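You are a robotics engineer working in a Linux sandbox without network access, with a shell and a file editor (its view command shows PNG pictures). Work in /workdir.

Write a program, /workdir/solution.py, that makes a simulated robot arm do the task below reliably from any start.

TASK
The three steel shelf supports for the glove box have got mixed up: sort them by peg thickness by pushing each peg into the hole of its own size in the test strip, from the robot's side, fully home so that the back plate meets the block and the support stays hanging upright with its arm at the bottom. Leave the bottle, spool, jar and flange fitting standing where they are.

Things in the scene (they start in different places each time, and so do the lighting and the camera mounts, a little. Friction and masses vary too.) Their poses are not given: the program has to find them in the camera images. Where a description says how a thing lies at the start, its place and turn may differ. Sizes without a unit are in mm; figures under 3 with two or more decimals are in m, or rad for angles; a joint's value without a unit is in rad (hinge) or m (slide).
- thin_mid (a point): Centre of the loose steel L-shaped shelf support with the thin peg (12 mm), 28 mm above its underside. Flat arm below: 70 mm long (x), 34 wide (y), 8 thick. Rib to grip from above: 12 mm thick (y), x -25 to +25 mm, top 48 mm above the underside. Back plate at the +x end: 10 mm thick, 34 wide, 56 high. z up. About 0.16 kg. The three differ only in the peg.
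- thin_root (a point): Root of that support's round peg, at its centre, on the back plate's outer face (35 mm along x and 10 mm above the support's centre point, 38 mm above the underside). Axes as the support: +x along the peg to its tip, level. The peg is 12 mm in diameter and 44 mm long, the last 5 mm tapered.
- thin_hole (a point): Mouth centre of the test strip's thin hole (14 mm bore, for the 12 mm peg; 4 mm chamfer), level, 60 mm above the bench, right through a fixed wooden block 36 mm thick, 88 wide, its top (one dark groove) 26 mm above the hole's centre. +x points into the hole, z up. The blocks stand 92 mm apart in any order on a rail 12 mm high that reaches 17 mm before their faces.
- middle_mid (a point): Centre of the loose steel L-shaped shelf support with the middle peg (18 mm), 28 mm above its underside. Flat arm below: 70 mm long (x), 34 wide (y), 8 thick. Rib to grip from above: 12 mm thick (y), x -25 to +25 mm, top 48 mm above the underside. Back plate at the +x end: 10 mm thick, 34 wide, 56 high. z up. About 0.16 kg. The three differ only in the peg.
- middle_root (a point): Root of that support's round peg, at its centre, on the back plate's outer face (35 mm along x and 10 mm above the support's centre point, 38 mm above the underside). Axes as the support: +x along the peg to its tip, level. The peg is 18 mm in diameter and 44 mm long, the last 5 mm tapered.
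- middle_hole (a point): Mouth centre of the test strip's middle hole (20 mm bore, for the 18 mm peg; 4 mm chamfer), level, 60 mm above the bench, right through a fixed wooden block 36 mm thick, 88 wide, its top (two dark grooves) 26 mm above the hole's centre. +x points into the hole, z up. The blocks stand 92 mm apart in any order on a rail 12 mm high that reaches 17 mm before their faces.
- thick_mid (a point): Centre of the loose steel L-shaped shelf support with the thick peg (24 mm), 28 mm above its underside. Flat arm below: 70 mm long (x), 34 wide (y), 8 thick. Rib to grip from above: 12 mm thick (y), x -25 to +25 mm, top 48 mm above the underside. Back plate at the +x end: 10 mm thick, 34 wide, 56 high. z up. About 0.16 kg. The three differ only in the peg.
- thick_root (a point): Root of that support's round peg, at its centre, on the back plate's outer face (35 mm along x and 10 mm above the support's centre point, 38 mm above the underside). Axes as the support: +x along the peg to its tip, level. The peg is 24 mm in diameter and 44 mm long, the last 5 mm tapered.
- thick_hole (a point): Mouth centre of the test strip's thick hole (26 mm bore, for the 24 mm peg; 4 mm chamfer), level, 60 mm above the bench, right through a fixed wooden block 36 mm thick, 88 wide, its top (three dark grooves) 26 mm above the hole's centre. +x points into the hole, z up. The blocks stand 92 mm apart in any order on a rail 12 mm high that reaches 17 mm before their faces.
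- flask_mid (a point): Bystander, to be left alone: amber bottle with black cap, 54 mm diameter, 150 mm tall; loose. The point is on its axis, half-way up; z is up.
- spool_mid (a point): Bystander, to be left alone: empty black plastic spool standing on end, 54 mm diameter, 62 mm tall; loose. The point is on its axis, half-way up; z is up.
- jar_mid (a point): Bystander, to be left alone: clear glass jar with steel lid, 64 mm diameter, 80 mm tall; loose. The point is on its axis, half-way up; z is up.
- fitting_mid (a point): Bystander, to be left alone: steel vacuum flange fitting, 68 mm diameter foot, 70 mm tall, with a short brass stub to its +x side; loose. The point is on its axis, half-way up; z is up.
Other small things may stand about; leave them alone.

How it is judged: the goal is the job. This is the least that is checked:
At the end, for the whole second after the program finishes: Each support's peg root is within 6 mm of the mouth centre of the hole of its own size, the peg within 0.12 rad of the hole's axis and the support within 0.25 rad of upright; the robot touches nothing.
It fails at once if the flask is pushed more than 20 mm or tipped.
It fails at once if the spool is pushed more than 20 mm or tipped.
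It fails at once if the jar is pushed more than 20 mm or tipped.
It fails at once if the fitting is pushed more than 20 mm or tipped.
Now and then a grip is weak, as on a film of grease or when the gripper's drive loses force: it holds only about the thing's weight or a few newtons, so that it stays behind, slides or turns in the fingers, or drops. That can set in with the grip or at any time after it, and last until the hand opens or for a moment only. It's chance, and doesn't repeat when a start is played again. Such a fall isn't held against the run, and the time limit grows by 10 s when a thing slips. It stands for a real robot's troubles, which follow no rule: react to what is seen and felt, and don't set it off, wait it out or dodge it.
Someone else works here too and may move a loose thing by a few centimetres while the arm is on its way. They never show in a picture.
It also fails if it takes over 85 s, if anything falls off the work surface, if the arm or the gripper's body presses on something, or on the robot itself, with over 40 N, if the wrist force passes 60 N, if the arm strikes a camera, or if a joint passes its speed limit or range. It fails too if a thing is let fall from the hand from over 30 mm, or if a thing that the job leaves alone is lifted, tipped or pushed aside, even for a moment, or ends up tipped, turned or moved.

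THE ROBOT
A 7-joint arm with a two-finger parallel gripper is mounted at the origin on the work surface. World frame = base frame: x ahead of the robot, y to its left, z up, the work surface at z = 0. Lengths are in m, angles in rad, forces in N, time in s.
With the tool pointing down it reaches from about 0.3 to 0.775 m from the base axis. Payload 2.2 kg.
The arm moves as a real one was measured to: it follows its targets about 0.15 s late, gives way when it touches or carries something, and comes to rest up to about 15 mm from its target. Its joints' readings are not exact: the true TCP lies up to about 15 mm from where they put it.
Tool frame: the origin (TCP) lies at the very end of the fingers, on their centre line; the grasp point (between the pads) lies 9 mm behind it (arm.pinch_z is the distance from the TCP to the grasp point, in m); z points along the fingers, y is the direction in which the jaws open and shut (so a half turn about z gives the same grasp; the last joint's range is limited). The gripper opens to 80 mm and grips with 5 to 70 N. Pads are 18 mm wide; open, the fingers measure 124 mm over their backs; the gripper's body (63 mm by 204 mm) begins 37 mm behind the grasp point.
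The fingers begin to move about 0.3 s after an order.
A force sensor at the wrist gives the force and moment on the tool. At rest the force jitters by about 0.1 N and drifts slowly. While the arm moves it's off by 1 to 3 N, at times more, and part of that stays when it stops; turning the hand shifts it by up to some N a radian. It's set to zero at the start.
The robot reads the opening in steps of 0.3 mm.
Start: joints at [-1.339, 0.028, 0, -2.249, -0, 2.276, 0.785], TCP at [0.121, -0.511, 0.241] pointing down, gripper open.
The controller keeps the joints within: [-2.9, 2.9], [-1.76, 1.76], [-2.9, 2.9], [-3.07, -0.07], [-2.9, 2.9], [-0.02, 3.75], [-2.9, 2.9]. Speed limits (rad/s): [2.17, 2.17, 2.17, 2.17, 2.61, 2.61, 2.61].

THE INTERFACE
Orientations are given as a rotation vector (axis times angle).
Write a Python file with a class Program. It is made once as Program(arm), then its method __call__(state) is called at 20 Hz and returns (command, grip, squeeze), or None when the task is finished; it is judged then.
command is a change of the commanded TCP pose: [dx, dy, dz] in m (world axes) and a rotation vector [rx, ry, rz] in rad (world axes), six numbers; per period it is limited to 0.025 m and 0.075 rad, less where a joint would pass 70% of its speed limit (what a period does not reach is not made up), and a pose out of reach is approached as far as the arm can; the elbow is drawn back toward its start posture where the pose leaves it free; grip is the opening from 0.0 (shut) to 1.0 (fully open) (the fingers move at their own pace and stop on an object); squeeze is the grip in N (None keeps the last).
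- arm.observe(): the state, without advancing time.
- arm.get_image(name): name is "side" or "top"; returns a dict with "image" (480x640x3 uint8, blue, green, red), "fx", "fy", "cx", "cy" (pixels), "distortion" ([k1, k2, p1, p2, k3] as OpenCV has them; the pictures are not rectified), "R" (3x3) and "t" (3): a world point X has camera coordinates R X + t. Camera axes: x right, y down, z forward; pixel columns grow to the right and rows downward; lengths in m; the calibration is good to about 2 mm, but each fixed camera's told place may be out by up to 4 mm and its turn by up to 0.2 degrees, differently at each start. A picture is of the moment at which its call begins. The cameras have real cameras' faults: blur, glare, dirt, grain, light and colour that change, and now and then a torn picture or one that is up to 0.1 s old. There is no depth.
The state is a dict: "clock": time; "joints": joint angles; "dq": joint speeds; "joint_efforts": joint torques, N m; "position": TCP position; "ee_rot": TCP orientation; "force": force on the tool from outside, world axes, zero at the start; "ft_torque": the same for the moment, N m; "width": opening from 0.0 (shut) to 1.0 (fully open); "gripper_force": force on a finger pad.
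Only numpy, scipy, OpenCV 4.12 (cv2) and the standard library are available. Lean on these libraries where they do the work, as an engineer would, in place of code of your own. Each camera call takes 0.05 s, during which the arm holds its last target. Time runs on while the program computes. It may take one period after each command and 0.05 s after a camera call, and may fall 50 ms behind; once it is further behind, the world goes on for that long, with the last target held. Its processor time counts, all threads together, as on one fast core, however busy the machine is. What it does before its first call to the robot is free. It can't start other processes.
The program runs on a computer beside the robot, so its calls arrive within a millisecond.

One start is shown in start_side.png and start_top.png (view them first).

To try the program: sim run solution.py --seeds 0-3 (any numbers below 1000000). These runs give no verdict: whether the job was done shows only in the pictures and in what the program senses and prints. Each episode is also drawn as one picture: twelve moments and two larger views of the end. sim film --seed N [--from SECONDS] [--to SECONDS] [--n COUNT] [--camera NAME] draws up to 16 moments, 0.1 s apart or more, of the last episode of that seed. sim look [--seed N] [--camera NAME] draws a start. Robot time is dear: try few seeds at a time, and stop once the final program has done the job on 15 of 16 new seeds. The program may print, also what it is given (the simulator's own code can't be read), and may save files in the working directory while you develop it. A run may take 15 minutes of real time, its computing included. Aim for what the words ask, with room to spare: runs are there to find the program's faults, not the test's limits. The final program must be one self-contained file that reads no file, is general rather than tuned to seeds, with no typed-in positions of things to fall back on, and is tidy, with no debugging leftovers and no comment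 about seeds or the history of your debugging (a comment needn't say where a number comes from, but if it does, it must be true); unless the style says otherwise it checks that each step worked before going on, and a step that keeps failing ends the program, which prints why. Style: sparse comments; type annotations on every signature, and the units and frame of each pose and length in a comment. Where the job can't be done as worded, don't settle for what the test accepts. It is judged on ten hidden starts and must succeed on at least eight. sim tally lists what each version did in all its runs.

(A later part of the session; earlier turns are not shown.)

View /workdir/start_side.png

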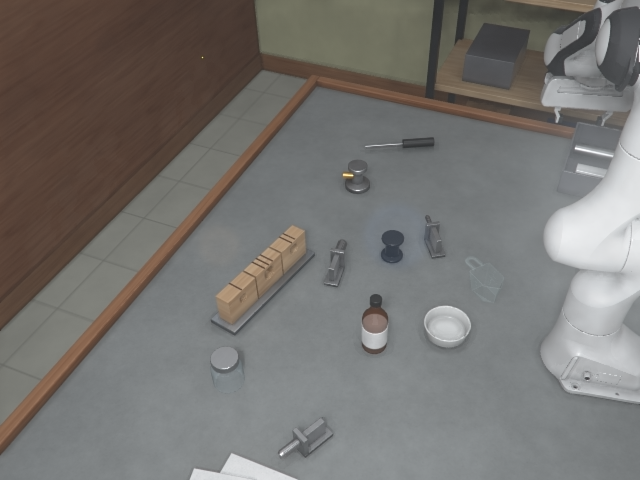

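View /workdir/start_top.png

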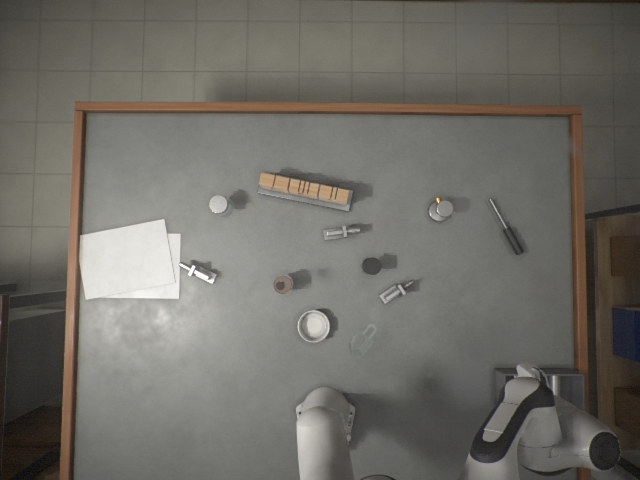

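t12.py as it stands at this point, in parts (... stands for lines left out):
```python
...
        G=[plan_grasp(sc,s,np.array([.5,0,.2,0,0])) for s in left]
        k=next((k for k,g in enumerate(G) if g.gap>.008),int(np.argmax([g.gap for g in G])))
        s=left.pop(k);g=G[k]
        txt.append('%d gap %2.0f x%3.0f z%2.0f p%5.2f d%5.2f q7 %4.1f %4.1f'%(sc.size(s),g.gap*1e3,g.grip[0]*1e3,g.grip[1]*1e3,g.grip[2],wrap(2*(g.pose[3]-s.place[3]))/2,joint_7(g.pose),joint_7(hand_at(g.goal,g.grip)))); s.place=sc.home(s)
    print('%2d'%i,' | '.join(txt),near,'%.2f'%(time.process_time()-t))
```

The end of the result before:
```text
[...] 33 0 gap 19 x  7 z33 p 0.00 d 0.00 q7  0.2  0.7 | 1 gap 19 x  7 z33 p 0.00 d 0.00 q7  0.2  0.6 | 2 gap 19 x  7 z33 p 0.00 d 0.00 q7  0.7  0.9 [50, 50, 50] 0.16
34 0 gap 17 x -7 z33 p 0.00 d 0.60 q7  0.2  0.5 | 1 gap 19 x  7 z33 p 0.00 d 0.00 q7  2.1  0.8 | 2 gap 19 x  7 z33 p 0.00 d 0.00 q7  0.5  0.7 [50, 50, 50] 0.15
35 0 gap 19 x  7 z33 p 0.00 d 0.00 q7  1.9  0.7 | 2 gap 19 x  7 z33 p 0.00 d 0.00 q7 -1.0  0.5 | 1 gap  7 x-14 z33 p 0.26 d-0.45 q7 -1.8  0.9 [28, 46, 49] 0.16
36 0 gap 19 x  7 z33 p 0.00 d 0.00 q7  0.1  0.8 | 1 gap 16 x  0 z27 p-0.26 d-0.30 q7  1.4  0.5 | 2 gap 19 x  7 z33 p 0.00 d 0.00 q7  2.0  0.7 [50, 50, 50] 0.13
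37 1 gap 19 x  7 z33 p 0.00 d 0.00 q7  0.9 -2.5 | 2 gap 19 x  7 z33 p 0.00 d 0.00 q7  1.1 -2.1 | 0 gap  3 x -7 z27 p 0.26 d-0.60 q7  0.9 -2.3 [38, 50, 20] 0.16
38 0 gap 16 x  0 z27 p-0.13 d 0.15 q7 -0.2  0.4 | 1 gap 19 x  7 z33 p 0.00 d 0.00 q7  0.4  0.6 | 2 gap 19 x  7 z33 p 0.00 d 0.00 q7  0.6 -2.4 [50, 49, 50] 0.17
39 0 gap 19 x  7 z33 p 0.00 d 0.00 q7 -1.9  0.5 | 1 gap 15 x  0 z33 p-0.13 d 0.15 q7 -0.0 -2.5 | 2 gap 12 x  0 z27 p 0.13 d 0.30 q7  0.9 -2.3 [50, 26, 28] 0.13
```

```bash
cd /workdir; cat > t13.py <<'E'
from common import *
import core,sys; sys.modules['p1']=core
from core import *
np.set_printoptions(precision=0,suppress=True,linewidth=200)
SC=pickle.load(open('data/scenes.pkl','rb'))
ims=[]
for i,sc in enumerate(SC):
    rel=lambda p,o:((p[:3]-o[:3])@turn(o[3]))[:2]*1e3
    B=np.vstack([b.balls() for b in sc.bystanders])
    sr=[float(support_room(sc.home(s,.044)[None],B)[0])*1e3 for s in sc.supports]
    hr=[float(hand_room(hand_at(sc.home(s,.044),RIB_GRIPS[:1]),.012,B)[0])*1e3 for s in sc.supports]
    pk=[pick_room(s.place,RIB_GRIPS,sc.obstacles(s)).max()*1e3 for s in sc.supports]
    if min(sr+hr)<22 or min(pk)<12:
        print(i,'strip',sc.strip.place[:2]*1e3,'spool',rel(sc.bystanders[0].place,sc.strip.place),'bottle',rel(sc.bystanders[1].place,sc.strip.place),'sup',np.array(sr),'hand',np.array(hr),'pick',np.array(pk))
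    if i in (2,3,5,12,19,22,25,31,37):
        ims.append(cv2.resize(load(i)['top'][0]['image'][140:340,170:490],None,fx=2,fy=2))
cv2.imwrite('pics/a.png',np.vstack([np.hstack(ims[k:k+3]) for k in (0,3,6)]))
A=np.array([np.r_[s.strip.place[[0,1,3]],s.bystanders[0].place[:2],s.bystanders[1].place[:2]] for s in SC]);print(np.abs(A).min(0)*1e3,np.abs(A).max(0)*1e3)
A=np.array([t.place[:2] for s in SC for t in s.supports]);print(A.min(0)*1e3,A.max(0)*1e3,np.linalg.norm(A,axis=1).max()*1e3)
E
python3 t13.py
```

View /workdir/pics/a.png

```text
2 strip [629.   8.] spool [-210.   77.] bottle [-134. -164.] sup [50. 50. 31.] hand [50. 39.  2.] pick [22. 31. 50.]
3 strip [585. -26.] spool [-132. -135.] bottle [-189.  161.] sup [ 4. 50. 50.] hand [25. 37. 50.] pick [21. 32. 26.]
5 strip [598. 127.] spool [-126.  -70.] bottle [-195. -308.] sup [50. 29. -9.] hand [50. 32. 16.] pick [27. 27. 35.]
12 strip [556.  83.] spool [ -60. -260.] bottle [-130.   55.] sup [13. -2. 50.] hand [-1. -1. 23.] pick [25. 50. 50.]
19 strip [644. 108.] spool [-208.   24.] bottle [-170. -256.] sup [50.  7. 50.] hand [20.  0. 50.] pick [50. 50. 37.]
22 strip [637. -82.] spool [-178.  214.] bottle [-146.   -4.] sup [50.  4. 50.] hand [15. 15. 15.] pick [30. 50. 50.]
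25 strip [579. 119.] spool [-110. -267.] bottle [-114.   18.] sup [-27.  50.  29.] hand [-16. -15. -16.] pick [42. 50. 42.]
29 strip [649. 116.] spool [-174.  -29.] bottle [-204. -306.] sup [50. 34. 50.] hand [15. 50. 50.] pick [50. 11. 50.]
31 strip [623.  -9.] spool [-172.  162.] bottle [-219.  -51.] sup [50. 50. 50.] hand [50. 50. 50.] pick [46. 50.  2.]
32 strip [ 653. -102.] spool [-201.  244.] bottle [-276.  -75.] sup [50. 50. 50.] hand [19. 50. 50.] pick [50. 50. 32.]
35 strip [585. -80.] spool [-185.  -60.] bottle [-132.  224.] sup [47. 50. 50.] hand [50. 50. 12.] pick [50. 50. 18.]
37 strip [612. -85.] spool [-196.  209.] bottle [-217. -109.] sup [50. 50. 50.] hand [50. 50. 50.] pick [ 3. 50. 40.]
[556.   7.   4. 361.  68. 303.  27.] [702. 127. 193. 473. 173. 492. 169.]
[ 354. -398.] [614. 434.] 682.581130709017
```

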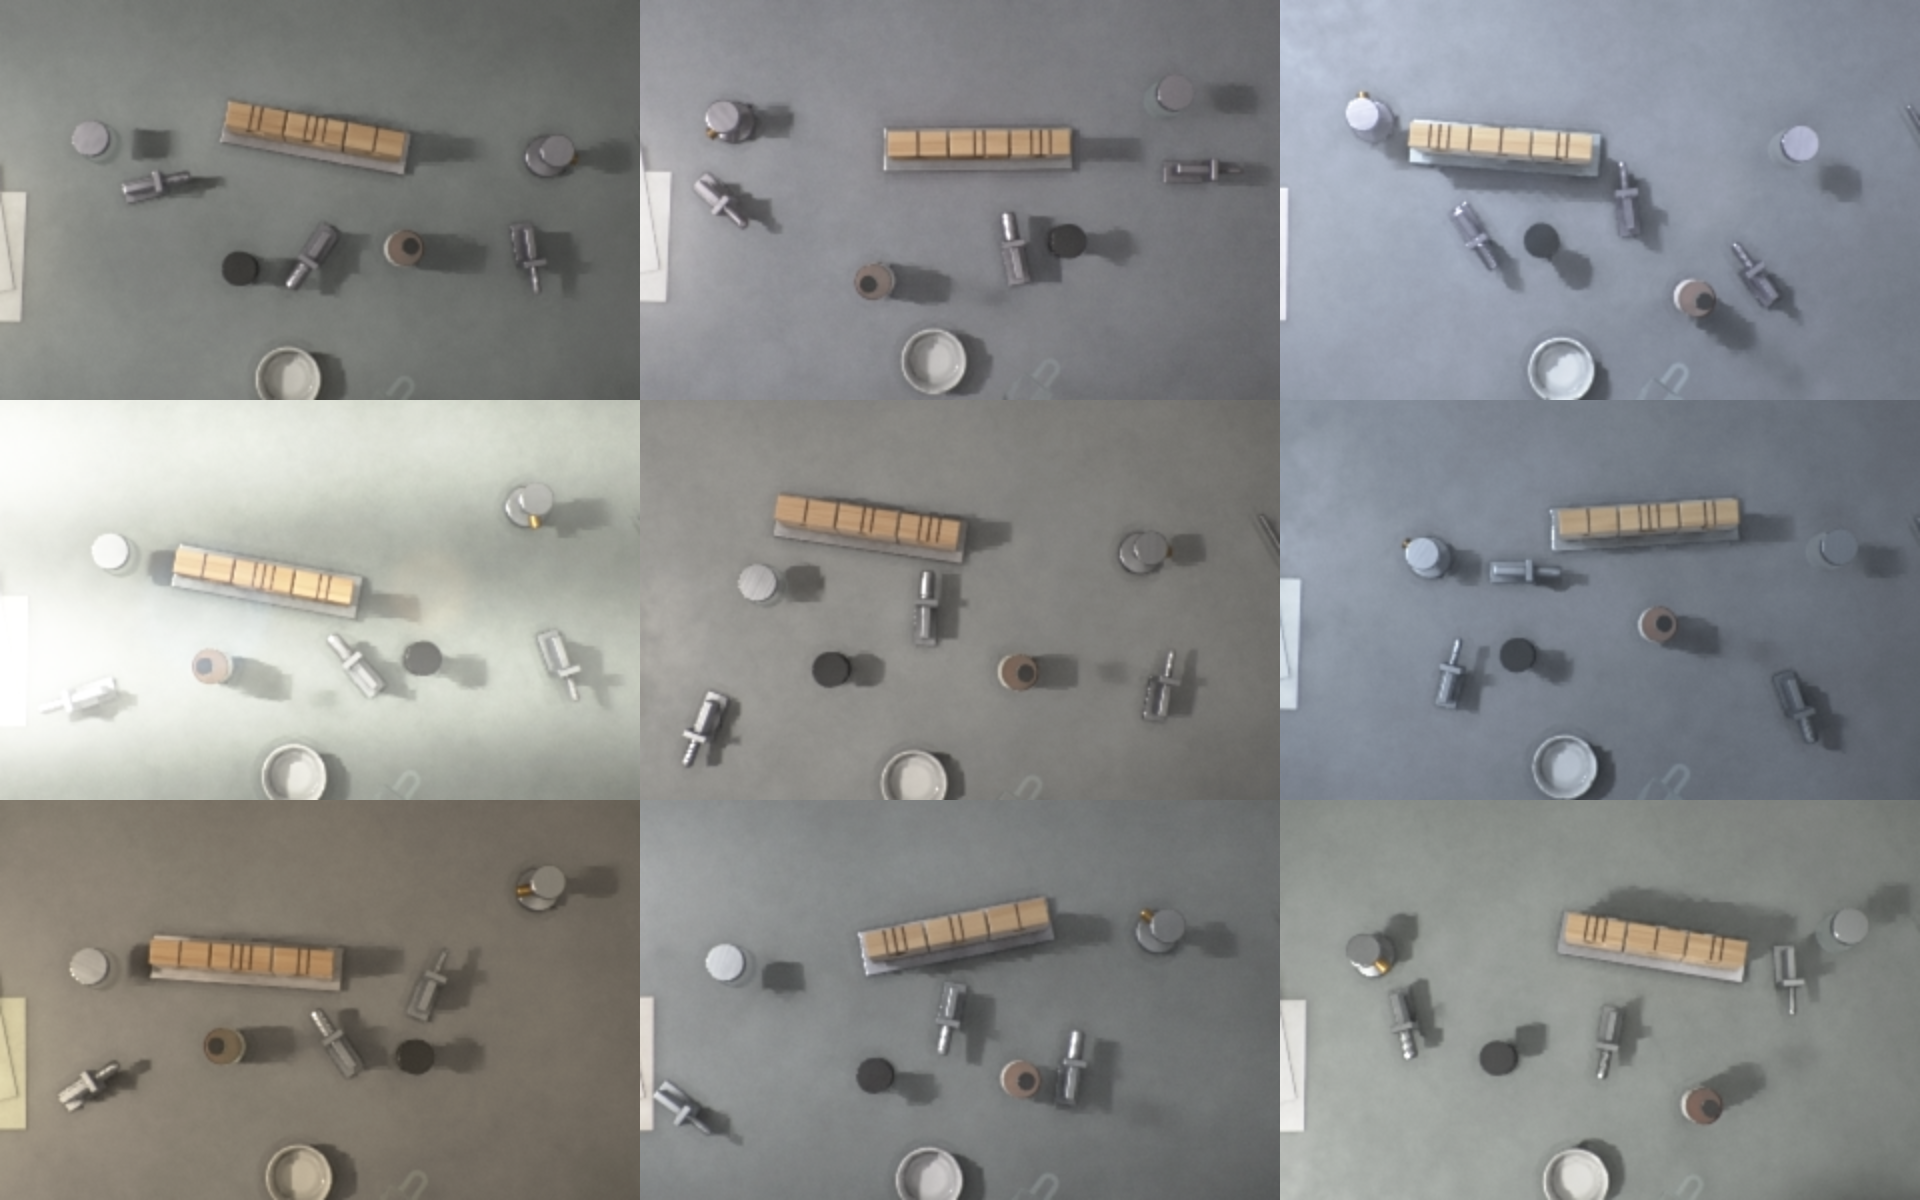

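```bash
cd /workdir; python3 - <<'E'
s=open('p1.py').read()
s=s.replace('''SUPPORT_HULL = np.array([[[-35, -17, 0], [35, 17, 56]], [[35, -12, 26], [79, 12, 50]]]) / 1000
''','''SUPPORT_SOLID = np.vstack([SUPPORT_BOXES, [[[PEG_ROOT, -0.012, 0.026], [PEG_TIP, 0.012, 0.050]]]])
''')
s=s.replace('''# Tool frame, m: the gripper's body and the wrist.
HAND_BOXES = np.array([[[-31.5, -104, -190], [31.5, 104, -46]], [[-45, -45, -300], [45, 45, -112]]]) / 1000
''','''# Tool frame, m: the gripper's body, which thickens toward the flange, and the wrist.
HAND_BOXES = np.array([[[-22, -104, -138], [22, 104, -46]], [[-27, -65, -112], [27, 65, -68]],
                       [[-32, -40, -112], [32, 40, -88]], [[-45, -90, -300], [45, 90, -112]]]) / 1000
''')
s=s.replace('''def can_balls(radius: float, height: float) -> Array:
    rings = [arc(r - 0.004, z, step=0.012)[0] for r, z in
             ((radius, height - 0.003), (radius / 2, height - 0.003), (radius, height - 0.025), (radius, 0.01))]
    return np.pad(np.vstack(rings), ((0, 0), (0, 1)), constant_values=0.004)
''','''def ring_balls(*rings: tuple[float, float]) -> Array:
    """Small balls just inside rings, each (radius, height) in m."""
    points = np.vstack([arc(radius - 0.004, z - 0.004, step=0.008)[0] for radius, z in rings])
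    return np.pad(points, ((0, 0), (0, 1)), constant_values=0.004)
''')
s=s.replace("rims=[(0.0265, 0.002)]), can_balls(0.027, 0.062)),","rims=[(0.0265, 0.002)]),\n              ring_balls((0.028, 0.062), (0.012, 0.062), (0.017, 0.03), (0.028, 0.008))),")
s=s.replace("(0.033, 0.008)]), can_balls(0.042, 0.070)),","(0.033, 0.008)]),\n                ring_balls((0.028, 0.070), (0.012, 0.070), (0.042, 0.05), (0.035, 0.01))),")
s=s.replace("rims=[(0.029, 0.069)]), can_balls(0.032, 0.080)),","rims=[(0.029, 0.069)]),\n            ring_balls((0.031, 0.080), (0.014, 0.080), (0.033, 0.06), (0.033, 0.03), (0.033, 0.008))),")
s=s.replace('''    def home(self, support: Thing, short: float = 0.0) -> Array:
        """The place of a support in its hole, or short of it by the given m."""
        across = HOLE_PITCH * (self.holes.index(self.size(support)) - 1)
        return np.r_[to_world(self.strip.place, np.array([-PEG_ROOT - short, across, HOLE_Z - PEG_Z])), self.strip.place[3]]
''','''    def home(self, support: Thing) -> Array:
        """The place of a support when it is fully in its hole."""
        across = HOLE_PITCH * (self.holes.index(self.size(support)) - 1)
        return np.r_[to_world(self.strip.place, np.array([-PEG_ROOT, across, HOLE_Z - PEG_Z])), self.strip.place[3]]
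''')
s=s.replace('''    def obstacles(self, thing: Optional[Thing]) -> Array:
        return np.vstack([t.balls() for t in self.others(thing)])
''','''    def obstacles(self, *ignored: Thing) -> Array:
        return np.vstack([t.balls() for t in self.others(None) if t not in ignored])
''')
open('p1.py','w').write(s)
E
cat > p2.py <<'E'


# ---------------------------------------------------------------- planning

OPENING, RELEASE_OPENING = 0.044, 0.022  # m
PEG_LENGTH = PEG_TIP - PEG_ROOT
TRAVEL_Z = 0.178  # TCP height at which the empty hand clears everything, m
SPEED, TURN_SPEED = 0.40, 1.3  # m/s, rad/s
AMPLE_GAP, FAIR_GAP, LEAST_GAP = 0.018, 0.009, 0.001  # m
# Ways into a hole: how far before its mouth the peg's tip starts (m), and at what slant in plan (rad).
ENTRIES = [(0.010, 0.0), (0.005, 0.0)] + [(0.006, sign * slant) for slant in (0.18, 0.32, 0.46) for sign in (1, -1)]


def room(origins: Array, axes: Array, boxes: Array, balls: Array) -> Array:
    """For each pose of the boxes, the least gap to the balls, m."""
    reach = np.linalg.norm(np.abs(boxes[..., :2]).max((0, 1))) + 0.05
    near = balls[np.linalg.norm(balls[:, :2] - origins[:, None, :2], axis=-1).min(0) < reach + balls[:, 3]]
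    local = (near[:, :3] - origins[:, None]).astype(np.float32) @ axes.astype(np.float32)
    return (box_distance(local, boxes) - near[:, 3]).min(1, initial=0.05)


def hand_room(poses: Array, opening: float, balls: Array) -> Array:
    return room(poses[:, :3], tool_axes(poses), np.vstack([HAND_BOXES, finger_boxes(opening)]), balls)


def support_room(places: Array, balls: Array) -> Array:
    return room(places[:, :3], turn(places[:, 3]), SUPPORT_SOLID, balls)


def hand_at(places: Array, grips: Array) -> Array:
    """Hand poses for supports' places. A grip is the TCP's x, z (m), pitch and yaw (rad) in the support's frame."""
    x, y, z, yaw = np.moveaxis(places, -1, 0)
    ahead, up, pitch, twist = np.moveaxis(grips, -1, 0)
    return np.stack(np.broadcast_arrays(x + ahead * np.cos(yaw), y + ahead * np.sin(yaw), z + up, yaw + twist, pitch), -1)


def place_of(poses: Array, grips: Array) -> Array:
    """The inverse of hand_at."""
    x, y, z, yaw, _ = np.moveaxis(poses, -1, 0)
    ahead, up, _, twist = np.moveaxis(grips, -1, 0)
    return np.stack([x - ahead * np.cos(yaw - twist), y - ahead * np.sin(yaw - twist), z - up, yaw - twist], -1)


def raised(pose: Array, height: Any) -> Array:
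    return pose + np.multiply.outer(height, np.eye(pose.shape[-1])[2])


def at_height(pose: Array, z: float) -> Array:
    return raised(pose, z - pose[2])


def joint_7(pose: Array) -> Array:
    """Roughly the last joint's angle for hand poses."""
    return np.pi / 4 + np.arctan2(pose[..., 1], pose[..., 0]) - pose[..., 3]


def duration(start: Array, end: Array) -> Array:
    """The least time for straight moves between hand poses, s."""
    turning = np.maximum(np.linalg.norm(end[..., 3:] - start[..., 3:], axis=-1), np.abs(joint_7(end) - joint_7(start)) / 1.25)
    return np.maximum(np.linalg.norm(end[..., :3] - start[..., :3], axis=-1) / SPEED, turning / TURN_SPEED)


def entering(home: Array, slant: float, depth: Any) -> Array:
    """A support's places with its peg's tip at given depths (m) in the hole; the slant fades as the bore takes it."""
    depth = np.asarray(depth, float)
    allowed = 0.0011 / np.maximum(depth - 0.008, 1e-4) * np.clip((0.036 - depth) / 0.016, 0, 1)
    yaw = home[3] + np.clip(slant, -allowed, allowed)
    pivot = to_world(home, np.array([PEG_ROOT + 0.004, 0, 0]))
    behind = PEG_TIP + 0.004 - depth
    return np.stack(np.broadcast_arrays(pivot[0] - behind * np.cos(yaw), pivot[1] - behind * np.sin(yaw), home[2], yaw), -1)


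def rib_grips() -> Array:
    """Grips on the rib that miss the back plate. A twisted one turns the support straight as it closes."""
    grips = np.array(list(itertools.product((0.007, 0.0, -0.007, -0.014), (0.029, 0.034), (0, -0.13, 0.13, -0.26, 0.26),
                                            (0, -0.15, 0.15, -0.3, 0.3, -0.45, 0.45, -0.6, 0.6, -0.75, 0.75))))
    poses = hand_at(np.zeros(4), grips)
    plate = np.array([[0.025, y, z, 0] for y in np.linspace(-0.017, 0.017, 9) for z in (0.03, 0.056)])
    gaps = [room(poses[:, :3], tool_axes(poses), finger_boxes(opening), plate) for opening in (OPENING, 0.03)]
    return grips[np.minimum(*gaps) > 0.006]


RIB_GRIPS = rib_grips()


def merit(gap: Array) -> Array:
    return np.minimum(gap, AMPLE_GAP) + 2 * np.minimum(gap, FAIR_GAP)


def pick_room(place: Array, grips: Array, balls: Array) -> Array:
    """Clearance of the open hand on its way down, and of the support if the grip turns it, m."""
    poses = hand_at(place, grips)
    gaps = [hand_room(raised(poses, height), OPENING, balls) for height in (0, 0.03)]
    swung = place_of(poses, grips * [1, 1, 1, 0])
    swing = np.minimum(*(support_room(raised(swung, height), balls) for height in (0, 0.02)))
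    return np.minimum.reduce([*gaps, np.where(grips[:, 3] != 0, swing - 0.003, 0.05)])


def best_entries(scene: Scene, support: Thing, grips: Array) -> tuple[Array, Array]:
    """For each grip the index of the best way into the support's hole, and its clearance in m."""
    home, loose, strip = scene.home(support), scene.obstacles(support, scene.strip), scene.strip.balls()
    final = hand_at(home, grips)
    seated = np.minimum(hand_room(final, RELEASE_OPENING, loose), 2 * room(final[:, :3], tool_axes(final), HAND_BOXES, strip))
    gaps = []
    for standoff, slant in ENTRIES:
        places = entering(home, slant, [-standoff, 0.006, 0.012, 0.017, 0.024])
        places = np.vstack([places, raised(places[0], np.array([0.025, 0.05]))])
        poses = hand_at(places[:, None], grips).reshape(-1, 5)
        hand = hand_room(poses, RIB, np.vstack([loose, strip])).reshape(len(places), -1).min(0)
        gaps.append(np.minimum(np.minimum(hand, seated), support_room(places, loose).min() + 0.002))
        if gaps[0][0] >= AMPLE_GAP:
            break
    cost = np.array([0.3 * (0.01 - standoff) + 0.012 * abs(slant) for standoff, slant in ENTRIES[:len(gaps)]])
    best = (merit(np.array(gaps)) - cost[:, None]).argmax(0)
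    return best, np.array(gaps)[best, np.arange(len(grips))]


@dataclass
class Grasp:
    pose: Array  # the hand's, when it closes
    grip: Array  # once closed
    gap: float  # the least clearance at the pick and at the hole, m


def unwound(place: Array, grip: Array, now: Array) -> Array:
    """The place with its yaw a whole number of turns off, to suit the last joint's range and the hand's pose now."""
    options = place + np.outer(np.arange(-3, 4), [0, 0, 0, 2 * np.pi])
    poses = hand_at(options, grip)
    return options[np.argmin(100 * np.maximum(np.abs(joint_7(poses)) - 2.72, 0) + duration(now, poses))]


def plan_grasp(scene: Scene, support: Thing, now: Array) -> Grasp:
    """The plainest grasp with room both where the support stands and at its hole."""
    held = RIB_GRIPS * [1, 1, 1, 0]
    plain, which = np.unique(held - held[0], axis=0, return_inverse=True)
    first = np.argsort(np.abs(plain).sum(1))
    _, at_hole = best_entries(scene, support, plain[first] + held[0])
    at_hole = at_hole[np.argsort(first)][which]
    at_pick = pick_room(support.place, RIB_GRIPS, scene.obstacles(support))
    oddness = np.abs(RIB_GRIPS - RIB_GRIPS[0]) @ [0.2, 0.2, 0.012, 0.014]
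    best = np.argmax(merit(np.minimum(at_pick, at_hole)) + 0.5 * (merit(at_pick) + merit(at_hole)) - 1.5 * oddness)
    options = []
    for halves in range(-4, 5):
        sign = (-1) ** halves
        pose = hand_at(support.place, RIB_GRIPS[best] * [1, 1, sign, 1] + [0, 0, 0, np.pi * halves])
        grip = held[best] * [1, 1, sign, 1] + [0, 0, 0, np.pi * (halves % 2)]
        end = hand_at(unwound(scene.home(support), grip, pose), grip)
        beyond = max(abs(joint_7(pose)), abs(joint_7(end)) + 0.3 * (at_hole[best] < AMPLE_GAP), 2.72) - 2.72
        options.append((100 * beyond + duration(now, pose) + 1.5 * duration(pose, end), pose, grip))
    _, pose, grip = min(options, key=lambda option: option[0])
    return Grasp(pose, grip, float(min(at_pick[best], at_hole[best])))


def plan_carry(start: Array, end: Array, grip: Array, balls: Array) -> Array:
    """Hand poses that take a held support from above one place to above another, as low as the way allows."""
    def route_room(route: Array) -> Array:
        legs = [np.linspace(a, b, 2 + int(duration(a, b) / 0.07)) for a, b in zip(route, route[1:])]
        poses = np.vstack(legs)
        gaps = np.minimum(hand_room(poses, RIB, balls), support_room(place_of(poses, grip), balls))
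        along = np.r_[0, np.cumsum(duration(poses[:-1], poses[1:]))]
        needed = np.minimum(gaps[0] + 0.03 * along, gaps[-1] + 0.03 * (along[-1] - along))
        return (gaps - np.clip(needed - 0.002, 0.004, 0.022)).min()

    a, b = hand_at(start, grip), hand_at(end, grip)
    vias = [(a + b) / 2] + [np.r_[x, y, 0, yaw, a[4]] for x in np.arange(0.40, 0.68, 0.065) for y in np.arange(-0.3, 0.31, 0.075)
                            for yaw in (a[3], (a[3] + b[3]) / 2, b[3])]
    routes = np.array([[at_height(p, z + grip[1]) for p in (a, via, b)] for z in CARRY_HEIGHTS for via in vias])
    cost = duration(routes[:, :-1], routes[:, 1:]).sum(1) + 14 * routes[:, 0, 2]
    highest = routes[-len(vias)]
    cheaper = np.flatnonzero(cost < cost[-len(vias)])
    return next((r for r in routes[cheaper[np.argsort(cost[cheaper])]][:90] if route_room(r) >= 0), highest)


CARRY_HEIGHTS = (0.108, 0.175)  # of the support's underside, m; the last clears everything
E
cat > p3.py <<'E'


# ---------------------------------------------------------------- motion

PERIOD = 0.05  # s
SQUEEZE = 60.0  # N
LAG_PERIODS = 4
# Per joint, fitted to logged moves: how much later than the average it follows (s), and its dead band (rad).
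EXTRA_LAG = np.array([-0.03, 0.0, -0.02, 0.005, 0.01, 0.05, 0.0])
DEAD_BAND = np.array([0.001, 0.0065, 0.001, 0.005, 0.007, 0.012, 0.003])


class Slipped(Setback):
    """The support has left the fingers."""


class Robot:
    """Makes the calibrated TCP follow a reference hand pose, and watches force and grip."""

    def __init__(self, arm: Any, state: dict) -> None:
        self.arm, self.state = arm, state
        self.calibration: Optional[Calibration] = None
        self.target_position, self.target_turn = np.array(state["position"]), Rotation.from_rotvec(state["ee_rot"])
        self.reference = np.r_[state["position"], 0, 0]
        self.reference = self.pose()
        self.history = deque([self.reference] * LAG_PERIODS, LAG_PERIODS)
        self.trim, self.heading = np.zeros(6), np.zeros(7)
        self.opening, self.squeeze, self.holding = OPENING, SQUEEZE, False
        self.forces: deque[Array] = deque([np.zeros(3)], 4)
        self.zero = np.zeros(3)

    def tool(self) -> tuple[Array, Array]:
        if self.calibration is None:
            return self.state["position"], Rotation.from_rotvec(self.state["ee_rot"]).as_matrix()
        return self.calibration.tool(self.state)

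    def pose(self) -> Array:
        position, axes = self.tool()
        yaw = self.reference[3] + wrap(np.arctan2(axes[1, 0], axes[0, 0]) - self.reference[3])
        return np.r_[position, yaw, -np.arcsin(axes[2, 0])]

    def error(self, pose: Array) -> Array:
        """The shift (m) and turn (rad) in world axes from the TCP to a hand pose."""
        position, axes = self.tool()
        return np.r_[pose[:3] - position, Rotation.from_matrix(tool_axes(pose) @ axes.T).as_rotvec()]

    def width(self) -> float:
        return self.state["width"] * FULL_OPENING

    def force(self) -> Array:
        return self.state["force"] - self.zero

    def tare(self) -> None:
        self.zero = np.mean(self.forces, 0)

    def step(self, reference: Array, gain: float = 0.0, free: Array = np.eye(3)) -> Steps:
        """One period; gain trims the following error, in position only within the projection free."""
        error = self.error(self.history[0])
        self.trim = self.trim + gain * np.clip(np.r_[free @ error[:3], error[3:]], [-0.004] * 3 + [-0.02] * 3, [0.004] * 3 + [0.02] * 3)
        axes, frames = tool_axes(reference), joint_frames(self.state["joints"])
        jacobian = np.vstack([np.cross(frames[:, :3, 2], self.state["position"] - frames[:, :3, 3]).T, frames[:, :3, 2].T])
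        moved = np.linalg.pinv(jacobian, 0.02) @ np.r_[
            reference[:3] - self.reference[:3], Rotation.from_matrix(axes @ tool_axes(self.reference).T).as_rotvec()]
        self.heading = np.clip(self.heading + moved / 0.002, -1, 1)
        offset = self.trim + jacobian @ (DEAD_BAND * self.heading + EXTRA_LAG * moved / PERIOD)
        shift = reference[:3] + offset[:3] - self.target_position
        twist = (Rotation.from_rotvec(offset[3:]) * Rotation.from_matrix(axes) * self.target_turn.inv()).as_rotvec()
        shift, twist = (v * min(1, limit / (np.linalg.norm(v) + 1e-12)) for v, limit in ((shift, 0.0245), (twist, 0.074)))
        self.target_position, self.target_turn = self.target_position + shift, Rotation.from_rotvec(twist) * self.target_turn
        self.reference = reference
        self.history.append(reference)
        yield np.r_[shift, twist], self.opening / FULL_OPENING, self.squeeze
        self.forces.append(self.state["force"])
        if self.holding and self.width() < RIB - 0.004:
            self.holding = False
            raise Slipped("the support slipped out of the fingers")

    def wait(self, seconds: float, gain: float = 0.0) -> Steps:
        for _ in range(round(seconds / PERIOD)):
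            yield from self.step(self.reference, gain)

    def halt(self) -> None:
        """Makes the present pose the reference."""
        self.reference = self.pose()
        self.history.extend([self.reference] * LAG_PERIODS)

    def move(self, *poses: Array, speed: float = SPEED, limit: float = 25.0) -> Steps:
        """Moves through hand poses; stops if the force passes the limit in N."""
        route = np.array([self.reference, *poses])
        times = np.maximum(duration(route[:-1], route[1:]), np.linalg.norm(np.diff(route[:, :3], axis=0), axis=1) / speed)
        times = np.r_[0, np.cumsum(times + 1e-6)]
        ramp = int(np.clip(3 + 8 * times[-1], 3, 8))
        clock = np.linspace(0, times[-1], int(np.ceil(times[-1] / PERIOD)) + 1)
        path = np.array([np.interp(clock, times, column) for column in route.T]).T
        path = ndimage.uniform_filter1d(np.pad(path, ((ramp, ramp), (0, 0)), "edge"), ramp, 0, mode="nearest")
        for pose in path[ramp // 2 + 1:len(path) - ramp // 2]:
            upright = np.linalg.norm(pose[:2] - self.history[0][:2]) < 0.002 and abs(pose[3] - self.history[0][3]) < 0.02
            yield from self.step(pose, 0.12 * upright, np.diag([1.0, 1, 0]))
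            if np.linalg.norm(self.force()) > limit:
                self.halt()
                raise Setback("the hand met something on its way")
        self.reference = route[-1]

    def settle(self, tolerance: float, patience: float = 1.2) -> Steps:
        """Trims until the TCP rests within tolerance (m) of the reference, for at most patience seconds."""
        for tick in range(round(patience / PERIOD)):
            yield from self.step(self.reference, 0.16 * (tick >= 3))
            error = self.error(self.reference)
            if tick >= 3 and np.linalg.norm(error * [1, 1, 1, 0.08, 0.08, 0.08]) < tolerance and np.abs(self.state["dq"]).max() < 0.03:
                break

    def lower(self, floor: float, force: float) -> Steps:
        """Sinks slowly until something pushes back with force (N), or the TCP is at the height floor (m)."""
        self.tare()
        while self.force()[2] < force and self.reference[2] > floor:
            yield from self.step(raised(self.reference, -0.002))
        self.halt()

    def set_opening(self, opening: float) -> Steps:
        """Opens the fingers, or closes them until they stop."""
        self.opening, self.holding = opening, False
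        widths = deque([self.width()], 4)
        for tick in range(36):
            yield from self.step(self.reference)
            widths.append(self.width())
            if abs(self.width() - opening) < 0.002 or (tick > 10 and np.ptp(widths) < 0.0004):
                break

    def pictures(self, shifts: Array, count: int) -> list[View]:
        frames = [[self.arm.get_image(name) for name in ("top", "side")] for _ in range(count)]
        self.state = self.arm.observe()
        return [View([f[i] for f in frames], shift) for i, shift in enumerate(shifts)]


# ---------------------------------------------------------------- the job

PUSH = 14.0  # N
# Where to try the peg, across and above the expected mouth, m.
PROBES = ((0, 0), (0, 0.004), (0, -0.004), (0.005, 0), (-0.005, 0))


class Program:
    def __init__(self, arm: Any) -> None:
        self.arm = arm
        self.robot: Optional[Robot] = None
        self.placed: set[Thing] = set()
        self.lost: set[Thing] = set()
        self.steps = self.run()

    def __call__(self, state: dict) -> Optional[tuple]:
        self.robot = self.robot or Robot(self.arm, state)
        self.robot.state = state
        return next(self.steps, None)

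    def say(self, text: str) -> None:
        print(f"{self.robot.state['clock']:5.1f} s: {text}")

    def label(self, support: Thing) -> str:
        return f"the {NAMES[self.scene.size(support)]} support"

    def run(self) -> Steps:
        try:
            yield from self.survey()
            yield from self.sort()
            self.say("all three supports hang in their holes")
        except Setback as reason:
            self.say(f"giving up: {reason}")

    def survey(self) -> Steps:
        for attempt in range(3):
            try:
                views = self.robot.pictures(np.zeros((2, 3)), 3)
                self.scene = Scene(views)
                self.robot.calibration = Calibration(views, raised(self.scene.strip.place[:3], BLOCK_TOP))
                return
            except Setback:
                if attempt == 2:
                    raise
                yield from self.robot.wait(0.3)

    def sort(self) -> Steps:
        failures = dict.fromkeys(self.scene.supports, 0)
        while True:
            if self.lost:
                yield from self.recover()
            if len(self.placed) == 3:
                yield from self.inspect()
                if len(self.placed) == 3:
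                    return
                continue
            support, grasp = self.choose()
            try:
                grip = yield from self.pick(support, grasp)
                yield from self.deliver(support, grip)
                self.placed.add(support)
                self.say(f"{self.label(support)} is home")
            except Setback as reason:
                self.say(f"{self.label(support)}: {reason}")
                yield from self.let_go(support, isinstance(reason, Slipped))
                failures[support] += 1
                if failures[support] == 4:
                    raise Setback(f"{self.label(support)} failed four times") from reason

    def choose(self) -> tuple[Thing, Grasp]:
        """The thinnest support with room to work, so that a peg taken for too thin shows by not going in."""
        plans = []
        for support in sorted(set(self.scene.supports) - self.placed, key=self.scene.size):
            plans.append((support, plan_grasp(self.scene, support, self.robot.reference)))
            if plans[-1][1].gap >= FAIR_GAP:
                break
        support, grasp = max(plans, key=lambda plan: plan[1].gap)
        if grasp.gap < LEAST_GAP:
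            raise Setback(f"there is no room to bring {self.label(support)} home without touching something else")
        return support, grasp

    def look(self, count: int = 1) -> list[View]:
        """Takes pictures, improves the calibration with them, and blanks the robot out."""
        robot = self.robot
        views = robot.pictures(self.scene.shifts, count)
        robot.calibration.update(views, robot.state)
        solids = arm_solids(robot.state["joints"], *robot.tool(), robot.width())
        for view in views:
            view.blank(solids)
        return views

    def follow_all(self, views: Sequence[View], support: Thing, within: float) -> None:
        """Updates the other loose things within a distance (m) of the support."""
        for thing in self.scene.others(support):
            if (thing is not self.scene.strip and thing not in self.placed and thing.place[2] == 0
                    and np.linalg.norm(thing.place[:2] - support.place[:2]) < within):
                self.scene.follow(views, thing)

    def pick(self, support: Thing, grasp: Grasp) -> Steps:
        """Grips the support where it is now, and returns the grip."""
        robot, scene = self.robot, self.scene
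        robot.opening = OPENING
        for height, within in ((TRAVEL_Z, np.inf), (0.095, 0.2)):
            for _ in range(3):
                yield from robot.move(at_height(grasp.pose, height), speed=SPEED if height == TRAVEL_Z else 0.2)
                yield from robot.settle(0.006, 0.6)
                before = np.array([t.place for t in scene.others(None)])
                views = self.look()
                self.follow_all(views, support, within)
                if support.place[2] == 0 and not scene.follow(views, support, height == TRAVEL_Z) and height == TRAVEL_Z:
                    self.say(f"{self.label(support)} is hard to make out")
                change = np.array([t.place for t in scene.others(None)]) - before
                if np.abs(change * [1, 1, 1, 0.06]).max() < 0.004:
                    grasp.pose[:4] += change[scene.others(None).index(support)]
                    break
                self.say("something has been moved")
                grasp = plan_grasp(scene, support, robot.reference)
                if grasp.gap < LEAST_GAP or height != TRAVEL_Z:
                    raise Setback("the grasp has to be planned afresh")
        robot.tare()
        yield from robot.move(raised(grasp.pose, 0.035), speed=0.15, limit=8)
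        yield from robot.move(grasp.pose, speed=0.08, limit=8)
        yield from robot.settle(0.002, 0.8)
        robot.squeeze = SQUEEZE
        yield from robot.set_opening(0.0)
        if abs(robot.width() - RIB) > 0.002:
            raise Setback("the fingers did not close on the rib")
        robot.holding = True
        pose, heading = robot.pose(), turn(support.place[3])[:, 0]
        return np.r_[(pose[:3] - support.place[:3]) @ heading, pose[2] - support.place[2], pose[4], grasp.grip[3]]

    def deliver(self, support: Thing, grip: Array) -> Steps:
        robot, scene = self.robot, self.scene
        yield from self.carry(support, grip)
        grip = self.check_grip(support, grip)
        for tries, probe in enumerate(PROBES):
            if (yield from self.insert(support, grip, probe)):
                break
            self.say(f"{self.label(support)} does not go in")
            grip = self.check_grip(support, grip)
        else:
            raise Setback("the peg does not find the hole")
        support.place = scene.home(support)
        yield from robot.set_opening(RELEASE_OPENING)
        yield from self.rise()

    def entry(self, support: Thing, grip: Array) -> tuple[Array, float, float]:
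        """The support's home with its yaw unwrapped for the hand, and the standoff (m) and slant (rad) to enter by."""
        best, _ = best_entries(self.scene, support, grip[None])
        return unwound(self.scene.home(support), grip, self.robot.reference), *ENTRIES[best[0]]

    def carry(self, support: Thing, grip: Array) -> Steps:
        robot = self.robot
        self.way_in = home, standoff, slant = self.entry(support, grip)
        goal = entering(home, slant, -standoff)
        route = plan_carry(place_of(robot.reference, grip), goal, grip, self.scene.obstacles(support))
        yield from robot.move(route[0], speed=0.2)
        yield from robot.move(*route[1:])
        yield from robot.settle(0.005, 0.6)
        yield from robot.move(hand_at(goal, grip), speed=0.14, limit=9)
        yield from robot.settle(0.003, 0.6)

    def check_grip(self, support: Thing, grip: Array) -> Array:
        views = self.look()
        return grip

    def insert(self, support: Thing, grip: Array, probe: tuple[float, float]) -> Steps:
        """Pushes the peg in, yielding sideways; backs out and returns false if it stops short."""
        robot = self.robot
        home, standoff, slant = self.way_in
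        home = np.r_[to_world(home, np.array([0, *probe])), home[3]]
        inward = turn(home[3])[:, 0]
        sideways = np.eye(3) - np.outer(inward, inward)
        start = hand_at(entering(home, slant, -standoff), grip)
        yield from robot.move(start, speed=0.05)
        yield from robot.settle(0.0012)
        robot.tare()
        depth, give, stalled = -standoff, np.zeros(3), 0
        reached = deque([-1.0], 5)
        while stalled < 5 and depth < PEG_LENGTH + 0.04:
            force = robot.force()
            push, lateral = -force @ inward, sideways @ force
            tip = to_world(place_of(robot.pose(), grip), np.array([PEG_TIP, 0, 0]))
            reached.append((tip - home[:3]) @ inward - PEG_ROOT)
            stalled = stalled + 1 if push > PUSH - 3 and np.ptp(reached) < 0.001 else 0
            pace = 0.04 if 0.010 < reached[-1] < 0.036 and abs(depth * slant) < 1e-9 else 0.024
            depth += PERIOD * pace * np.clip((PUSH - push) / 5, -1, 1)
            give += 0.00008 * lateral * max(0, 1 - 1.5 / (np.linalg.norm(lateral) + 1e-9))
            untouched = reached[-1] < 0.004 and np.linalg.norm(force) < 2.5
            pose = hand_at(entering(home, slant, depth), grip) + np.r_[give, 0, 0]
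            yield from robot.step(pose, 0.12 * untouched, sideways)
        self.debug_insert = (reached[-1], sideways @ (tip - home[:3]), give, force)
        if reached[-1] > PEG_LENGTH - 0.007:
            for _ in range(20):
                force = robot.force()
                if np.linalg.norm(force + 2 * inward) < 2.5:
                    break
                yield from robot.step(robot.reference + np.r_[0.00013 * (force + 2 * inward), 0, 0])
            return True
        back = [hand_at(entering(home, slant, d), grip) for d in np.linspace(reached[-1], -standoff, 5)]
        yield from robot.move(*back, speed=0.05, limit=40)
        yield from robot.settle(0.003, 0.6)
        return False

    def rise(self) -> Steps:
        robot = self.robot
        robot.tare()
        yield from robot.move(at_height(robot.reference, max(TRAVEL_Z, robot.reference[2])), speed=0.22, limit=40)

    def let_go(self, support: Thing, dropped: bool) -> Steps:
        """Frees the hand after a setback, standing the support on the bench if it is still held."""
        robot = self.robot
        if robot.holding:
            robot.holding = False
            yield from robot.lower(0.015, 5)
            dropped = True
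        if dropped:
            self.lost.add(support)
        yield from robot.set_opening(max(robot.width() + 0.008, RELEASE_OPENING))
        yield from self.rise()

    def recover(self) -> Steps:
        """Finds a support again that was dropped or put down."""
        robot, scene = self.robot, self.scene
        support = self.lost.pop()
        for aside in (False, True):
            if aside:
                yield from self.step_aside()
            yield from robot.settle(0.006, 0.6)
            views = self.look(3)
            place, score = Search(views, *WORKSPACE).find(support_model, ALL_YAWS, scene.others(support), 8)[0]
            self.say(f"found {place} {score} {support.score}")
            support.place = place
            if score > 0.72 * support.score and share_in_sight(views, support) > 0.6:
                return
        raise Setback(f"{self.label(support)} is not standing upright anywhere in sight")

    def step_aside(self) -> Steps:
        robot = self.robot
        y = 0.3 * np.sign(-robot.reference[1] - 1e-9) if abs(robot.reference[1]) > 0.15 else -0.32
        pose = np.r_[0.38, y, 0.24, robot.reference[3], 0]
        pose[3] += joint_7(pose) - np.clip(joint_7(pose), -2.5, 2.5)
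        yield from robot.move(pose)

    def inspect(self) -> Steps:
        yield from self.step_aside()
        yield from self.robot.settle(0.006, 0.6)
        views = self.look(3)
        for support in self.scene.supports:
            home = self.scene.home(support)
            place, score = fit(views, hung_model, home, [0.002, 0.002, 0.002, 0])
            self.say(f"{self.label(support)} {1000 * (place - home)[:3] @ turn(home[3])} {score:.2f} {support.score:.2f}")


def hung_model(eye: Array) -> Edges:
    edges = support_model(eye)
    return select(edges, edges[0][:, 0] < PEG_ROOT + 0.001)
E
python3 - <<'E'
s=open('/workdir/p1.py').read()
s=s.replace('''        a, b, c = (f["image"] for f in frames)
''','''        a, b, c = ([f["image"] for f in frames] * 3)[:3]
''')
open('/workdir/p1.py','w').write(s)
s=open('/workdir/t12.py').read()
s=s.replace("joint_7(hand_at(g.goal,g.grip))))","joint_7(hand_at(unwound(sc.home(s),g.grip,g.pose),g.grip)))+' e%d'%best_entries(sc,s,g.grip[None])[0][0])")
s=s.replace("for i,sc in enumerate(SC):","for i,sc in enumerate(SC):\n    for b in sc.bystanders: b.shape=BYSTANDERS[b.name][1]")
open('/workdir/t12.py','w').write(s)
E
cat p1.py p2.py p3.py > core.py; python3 t12.py
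```

```text
232 [0.01 0.03 0.   0.  ]
 0 0 gap 22 x -7 z29 p 0.00 d-0.30 q7  1.8  1.1 e0 | 1 gap 21 x -7 z29 p 0.00 d-0.60 q7  0.5 -2.1 e0 | 2 gap 19 x  7 z29 p 0.00 d 0.00 q7  0.8 -1.9 e0 [50, 50, 50] 0.47
 1 0 gap 23 x  7 z29 p 0.00 d 0.00 q7  2.0  0.6 e0 | 1 gap 12 x  7 z29 p 0.00 d 0.00 q7 -0.1  0.9 e5 | 2 gap 18 x  7 z29 p 0.00 d 0.00 q7  1.3  0.7 e0 [7, 30, 33] 0.61
 2 0 gap 12 x  7 z29 p 0.00 d 0.00 q7  0.0 -2.3 e2 | 1 gap 20 x  0 z29 p 0.00 d-0.30 q7 -0.3 -2.0 e0 | 2 gap 19 x  7 z29 p 0.00 d 0.00 q7  1.4 -2.2 e0 [50, 38, 45] 0.80
 3 0 gap 15 x  0 z29 p 0.00 d-0.30 q7 -1.1 -2.3 e0 | 1 gap 19 x  7 z34 p 0.00 d 0.00 q7  0.6 -2.4 e3 | 2 gap 16 x-14 z34 p 0.00 d-0.15 q7  0.5  0.5 e5 [50, 50, 38] 1.79
 4 0 gap 25 x  7 z29 p 0.00 d 0.00 q7 -0.1  0.8 e0 | 1 gap 17 x-14 z34 p 0.00 d 0.30 q7 -1.3  1.0 e0 | 2 gap 18 x  7 z29 p 0.00 d 0.00 q7  0.8  0.7 e0 [20, 32, 50] 1.24
 5 1 gap 17 x  0 z34 p-0.13 d 0.15 q7 -0.6  0.9 e6 | 2 gap 25 x  7 z29 p 0.00 d 0.00 q7  0.6 -1.9 e0 | 0 gap 17 x -7 z34 p 0.00 d 0.00 q7  0.6  1.1 e0 [38, 50, 44] 1.25
 6 0 gap 25 x  7 z29 p 0.00 d 0.00 q7 -0.5 -2.1 e0 | 1 gap 19 x  7 z29 p 0.00 d 0.00 q7  1.6 -2.0 e0 | 2 gap 13 x  7 z29 p 0.00 d 0.00 q7  0.6  0.9 e0 [36, 50, 50] 0.35
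 7 0 gap 25 x  7 z29 p 0.00 d 0.00 q7 -2.1  1.1 e0 | 2 gap 25 x  7 z29 p 0.00 d 0.00 q7 -0.2  0.8 e0 | 1 gap 15 x  7 z29 p 0.00 d 0.00 q7  1.7  0.9 e0 [50, 50, 50] 0.63
 8 0 gap 18 x  7 z29 p 0.00 d 0.00 q7  1.8  0.6 e0 | 1 gap 14 x  0 z29 p 0.00 d-0.30 q7 -0.4 -2.4 e0 | 2 gap 14 x  7 z29 p 0.00 d 0.00 q7  1.3 -2.7 e0 [50, 36, 50] 0.43
 9 0 gap 18 x -7 z34 p 0.00 d 0.00 q7  0.0  0.4 e0 | 1 gap 15 x  0 z29 p-0.26 d-0.30 q7 -2.4  0.5 e1 | 2 gap 18 x  7 z34 p 0.00 d 0.00 q7 -1.0  0.7 e0 [34, 29, 42] 0.33
10 0 gap 20 x  7 z34 p 0.00 d 0.00 q7 -0.9  1.0 e0 | 1 gap 19 x  7 z34 p 0.00 d 0.00 q7 -1.1  1.2 e0 | 2 gap 19 x  7 z29 p 0.00 d 0.00 q7  2.0  0.9 e0 [39, 43, 50] 0.51
11 0 gap 21 x  7 z29 p 0.00 d 0.00 q7 -0.1  0.9 e1 | 1 gap 25 x  7 z29 p 0.00 d 0.00 q7  2.2  1.1 e0 | 2 gap 21 x -7 z29 p 0.00 d-0.60 q7  1.6  1.0 e0 [50, 50, 50] 0.37
12 2 gap 12 x  0 z34 p 0.26 d 0.00 q7 -0.1  1.1 e1 | 1 gap 19 x  7 z29 p 0.00 d 0.00 q7 -0.4  1.0 e0 | 0 gap  4 x  0 z34 p-0.26 d 0.00 q7 -0.2 -1.8 e3 [50, 50, 29] 0.81
13 0 gap 18 x  7 z34 p 0.00 d 0.00 q7  0.3 -2.4 e0 | 1 gap 18 x  7 z34 p 0.00 d 0.00 q7  1.7 -2.2 e0 | 2 gap 19 x  7 z29 p 0.00 d 0.00 q7 -0.0  1.1 e0 [50, 50, 50] 0.39
14 0 gap 13 x  7 z34 p 0.13 d 0.15 q7 -0.7 -2.4 e0 | 1 gap 18 x -7 z34 p 0.00 d 0.00 q7 -0.4 -2.3 e0 | 2 gap 19 x  7 z29 p 0.00 d 0.00 q7 -1.0  0.6 e0 [34, 29, 50] 0.44
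15 0 gap 25 x  7 z29 p 0.00 d 0.00 q7  1.0  0.9 e0 | 1 gap 19 x  7 z29 p 0.00 d 0.00 q7 -1.5  0.8 e0 | 2 gap 19 x  0 z29 p 0.00 d-0.30 q7  1.1 -2.1 e0 [50, 50, 50] 0.37
16 0 gap 18 x  7 z34 p 0.00 d 0.00 q7  1.6  0.5 e0 | 1 gap 19 x  7 z29 p 0.00 d 0.00 q7  2.6  0.4 e0 | 2 gap 19 x  7 z29 p 0.00 d 0.00 q7  0.1  0.7 e0 [50, 50, 50] 0.33
17 0 gap 25 x  7 z29 p 0.00 d 0.00 q7  0.2 -2.1 e0 | 1 gap 22 x  7 z29 p 0.00 d 0.00 q7 -0.9 -2.4 e0 | 2 gap 19 x  7 z29 p 0.00 d 0.00 q7 -1.9  0.9 e0 [50, 20, 50] 0.45
18 0 gap 22 x -7 z29 p 0.00 d-0.45 q7  1.3  0.8 e0 | 1 gap 19 x  7 z29 p 0.00 d 0.00 q7 -0.2  0.9 e0 | 2 gap 19 x  7 z29 p 0.00 d 0.00 q7  0.5  0.6 e0 [50, 50, 50] 0.49
19 0 gap  9 x  7 z29 p 0.00 d 0.00 q7  0.3  1.3 e2 | 1 gap 19 x  7 z29 p 0.00 d 0.00 q7  1.9 -2.0 e0 | 2 gap 19 x  7 z29 p 0.00 d 0.00 q7  0.9  1.0 e0 [50, 50, 24] 0.49
20 0 gap 18 x  7 z34 p 0.00 d 0.00 q7  0.4 -2.5 e0 | 1 gap 19 x  7 z29 p 0.00 d 0.00 q7 -1.7  0.8 e0 | 2 gap  8 x  7 z29 p 0.00 d 0.00 q7  1.2 -2.2 e0 [32, 50, 37] 0.50
21 0 gap 16 x  7 z29 p 0.00 d 0.00 q7 -1.8  0.7 e6 | 1 gap 19 x  7 z34 p 0.00 d 0.00 q7  0.8 -2.1 e0 | 2 gap 19 x  7 z29 p 0.00 d 0.00 q7  2.1  0.9 e0 [50, 50, 50] 0.46
22 0 gap 20 x  7 z34 p 0.00 d 0.00 q7  1.5  0.7 e1 | 1 gap 18 x  7 z34 p 0.00 d 0.00 q7  2.6  0.4 e1 | 2 gap 11 x  7 z34 p 0.00 d 0.00 q7 -0.2 -2.6 e5 [50, 27, 50] 1.18
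23 0 gap 18 x  7 z29 p 0.00 d 0.00 q7  1.1  0.8 e0 | 1 gap 19 x  7 z29 p 0.00 d 0.00 q7  1.3  0.9 e0 | 2 gap 19 x  7 z29 p 0.00 d 0.00 q7  0.6  0.6 e0 [50, 50, 50] 0.63
24 0 gap 25 x  7 z29 p 0.00 d 0.00 q7 -0.7 -2.1 e0 | 1 gap 18 x  0 z29 p-0.13 d 0.15 q7 -0.9  0.9 e0 | 2 gap 19 x  7 z29 p 0.00 d 0.00 q7  0.1 -2.4 e0 [50, 34, 50] 0.57
25 0 gap  7 x  0 z34 p 0.26 d 0.00 q7  0.9  1.2 e2 | 1 gap  4 x  7 z34 p 0.00 d 0.00 q7  2.5  0.9 e3 | 2 gap -10 x  0 z34 p 0.26 d 0.00 q7  0.1  1.1 e4 [31, 50, 30] 1.70
26 0 gap 25 x  7 z29 p 0.00 d 0.00 q7 -0.8  0.6 e0 | 1 gap 19 x  7 z29 p 0.00 d 0.00 q7  0.8  0.8 e0 | 2 gap 19 x  7 z29 p 0.00 d 0.00 q7 -1.0  0.9 e0 [50, 50, 50] 1.01
27 0 gap 19 x -7 z29 p 0.00 d-0.45 q7  1.2  0.9 e0 | 1 gap 19 x  7 z29 p 0.00 d 0.00 q7 -0.7  0.7 e0 | 2 gap 19 x  7 z29 p 0.00 d 0.00 q7  0.9  0.6 e0 [50, 26, 50] 0.65
28 0 gap 25 x  7 z29 p 0.00 d 0.00 q7  2.4  1.0 e0 | 1 gap 19 x  7 z29 p 0.00 d 0.00 q7  0.9  1.2 e0 | 2 gap 19 x  7 z29 p 0.00 d 0.00 q7 -0.7  0.9 e0 [50, 50, 15] 0.65
29 0 gap 18 x  7 z29 p 0.00 d 0.00 q7  0.8 -1.9 e0 | 1 gap 13 x -7 z29 p 0.00 d-0.60 q7  1.2  1.1 e0 | 2 gap 19 x  7 z29 p 0.00 d 0.00 q7 -1.3  0.9 e0 [50, 40, 36] 0.79
30 0 gap 20 x  7 z29 p 0.00 d 0.00 q7  2.1  0.8 e0 | 1 gap 19 x  7 z29 p 0.00 d 0.00 q7  0.6  0.6 e0 | 2 gap 18 x  7 z34 p 0.00 d 0.00 q7  0.6  0.9 e0 [50, 50, 50] 0.59
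31 0 gap 25 x  7 z29 p 0.00 d 0.00 q7  0.7 -2.7 e0 | 1 gap 19 x  7 z29 p 0.00 d 0.00 q7  1.0 -2.6 e0 | 2 gap 11 x-14 z29 p-0.26 d 0.60 q7 -0.0  0.7 e0 [50, 32, 33] 1.01
32 0 gap 18 x  7 z34 p 0.00 d 0.00 q7  0.5 -2.3 e7 | 2 gap 19 x  7 z29 p 0.00 d 0.00 q7 -0.3  0.7 e0 | 1 gap 19 x  7 z29 p 0.00 d 0.00 q7  2.0  0.5 e0 [50, 50, 50] 1.32
33 0 gap 25 x  7 z29 p 0.00 d 0.00 q7  0.2  0.7 e0 | 1 gap 19 x  7 z29 p 0.00 d 0.00 q7  0.2  0.6 e0 | 2 gap 19 x  7 z29 p 0.00 d 0.00 q7  0.7  0.9 e0 [50, 50, 50] 0.64
34 0 gap 17 x -7 z34 p 0.00 d 0.45 q7  0.3  0.5 e0 | 1 gap 25 x  7 z29 p 0.00 d 0.00 q7  2.1  0.8 e0 | 2 gap 19 x  7 z29 p 0.00 d 0.00 q7  0.5  0.7 e0 [50, 50, 50] 0.48
35 0 gap 23 x  7 z29 p 0.00 d 0.00 q7  1.9  0.7 e0 | 1 gap 19 x-14 z29 p 0.00 d-0.30 q7 -1.9  0.9 e2 | 2 gap 19 x  7 z29 p 0.00 d 0.00 q7 -1.0  0.6 e0 [28, 44, 50] 0.85
36 0 gap 25 x  7 z29 p 0.00 d 0.00 q7  0.1  0.8 e0 | 1 gap 18 x  0 z29 p-0.13 d-0.30 q7  1.4  0.6 e0 | 2 gap 19 x  7 z29 p 0.00 d 0.00 q7  2.0  0.7 e0 [50, 50, 50] 0.54
37 0 gap 21 x-14 z29 p-0.13 d-0.75 q7 -2.1  0.8 e2 | 1 gap 19 x  7 z29 p 0.00 d 0.00 q7  0.9 -2.5 e0 | 2 gap 19 x  7 z29 p 0.00 d 0.00 q7  1.1 -2.2 e0 [37, 50, 27] 1.35
38 0 gap 18 x  0 z29 p-0.26 d 0.00 q7 -0.0  0.4 e0 | 1 gap 19 x  7 z29 p 0.00 d 0.00 q7  0.4  0.6 e0 | 2 gap 19 x  7 z29 p 0.00 d 0.00 q7  0.6 -2.4 e0 [50, 47, 50] 0.65
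39 0 gap 25 x  7 z29 p 0.00 d 0.00 q7 -1.9  0.5 e0 | 1 gap 14 x  7 z29 p 0.00 d 0.00 q7  0.1 -2.5 e0 | 2 gap 13 x  0 z34 p 0.13 d 0.15 q7  1.1 -2.3 e0 [50, 27, 28] 0.68
```

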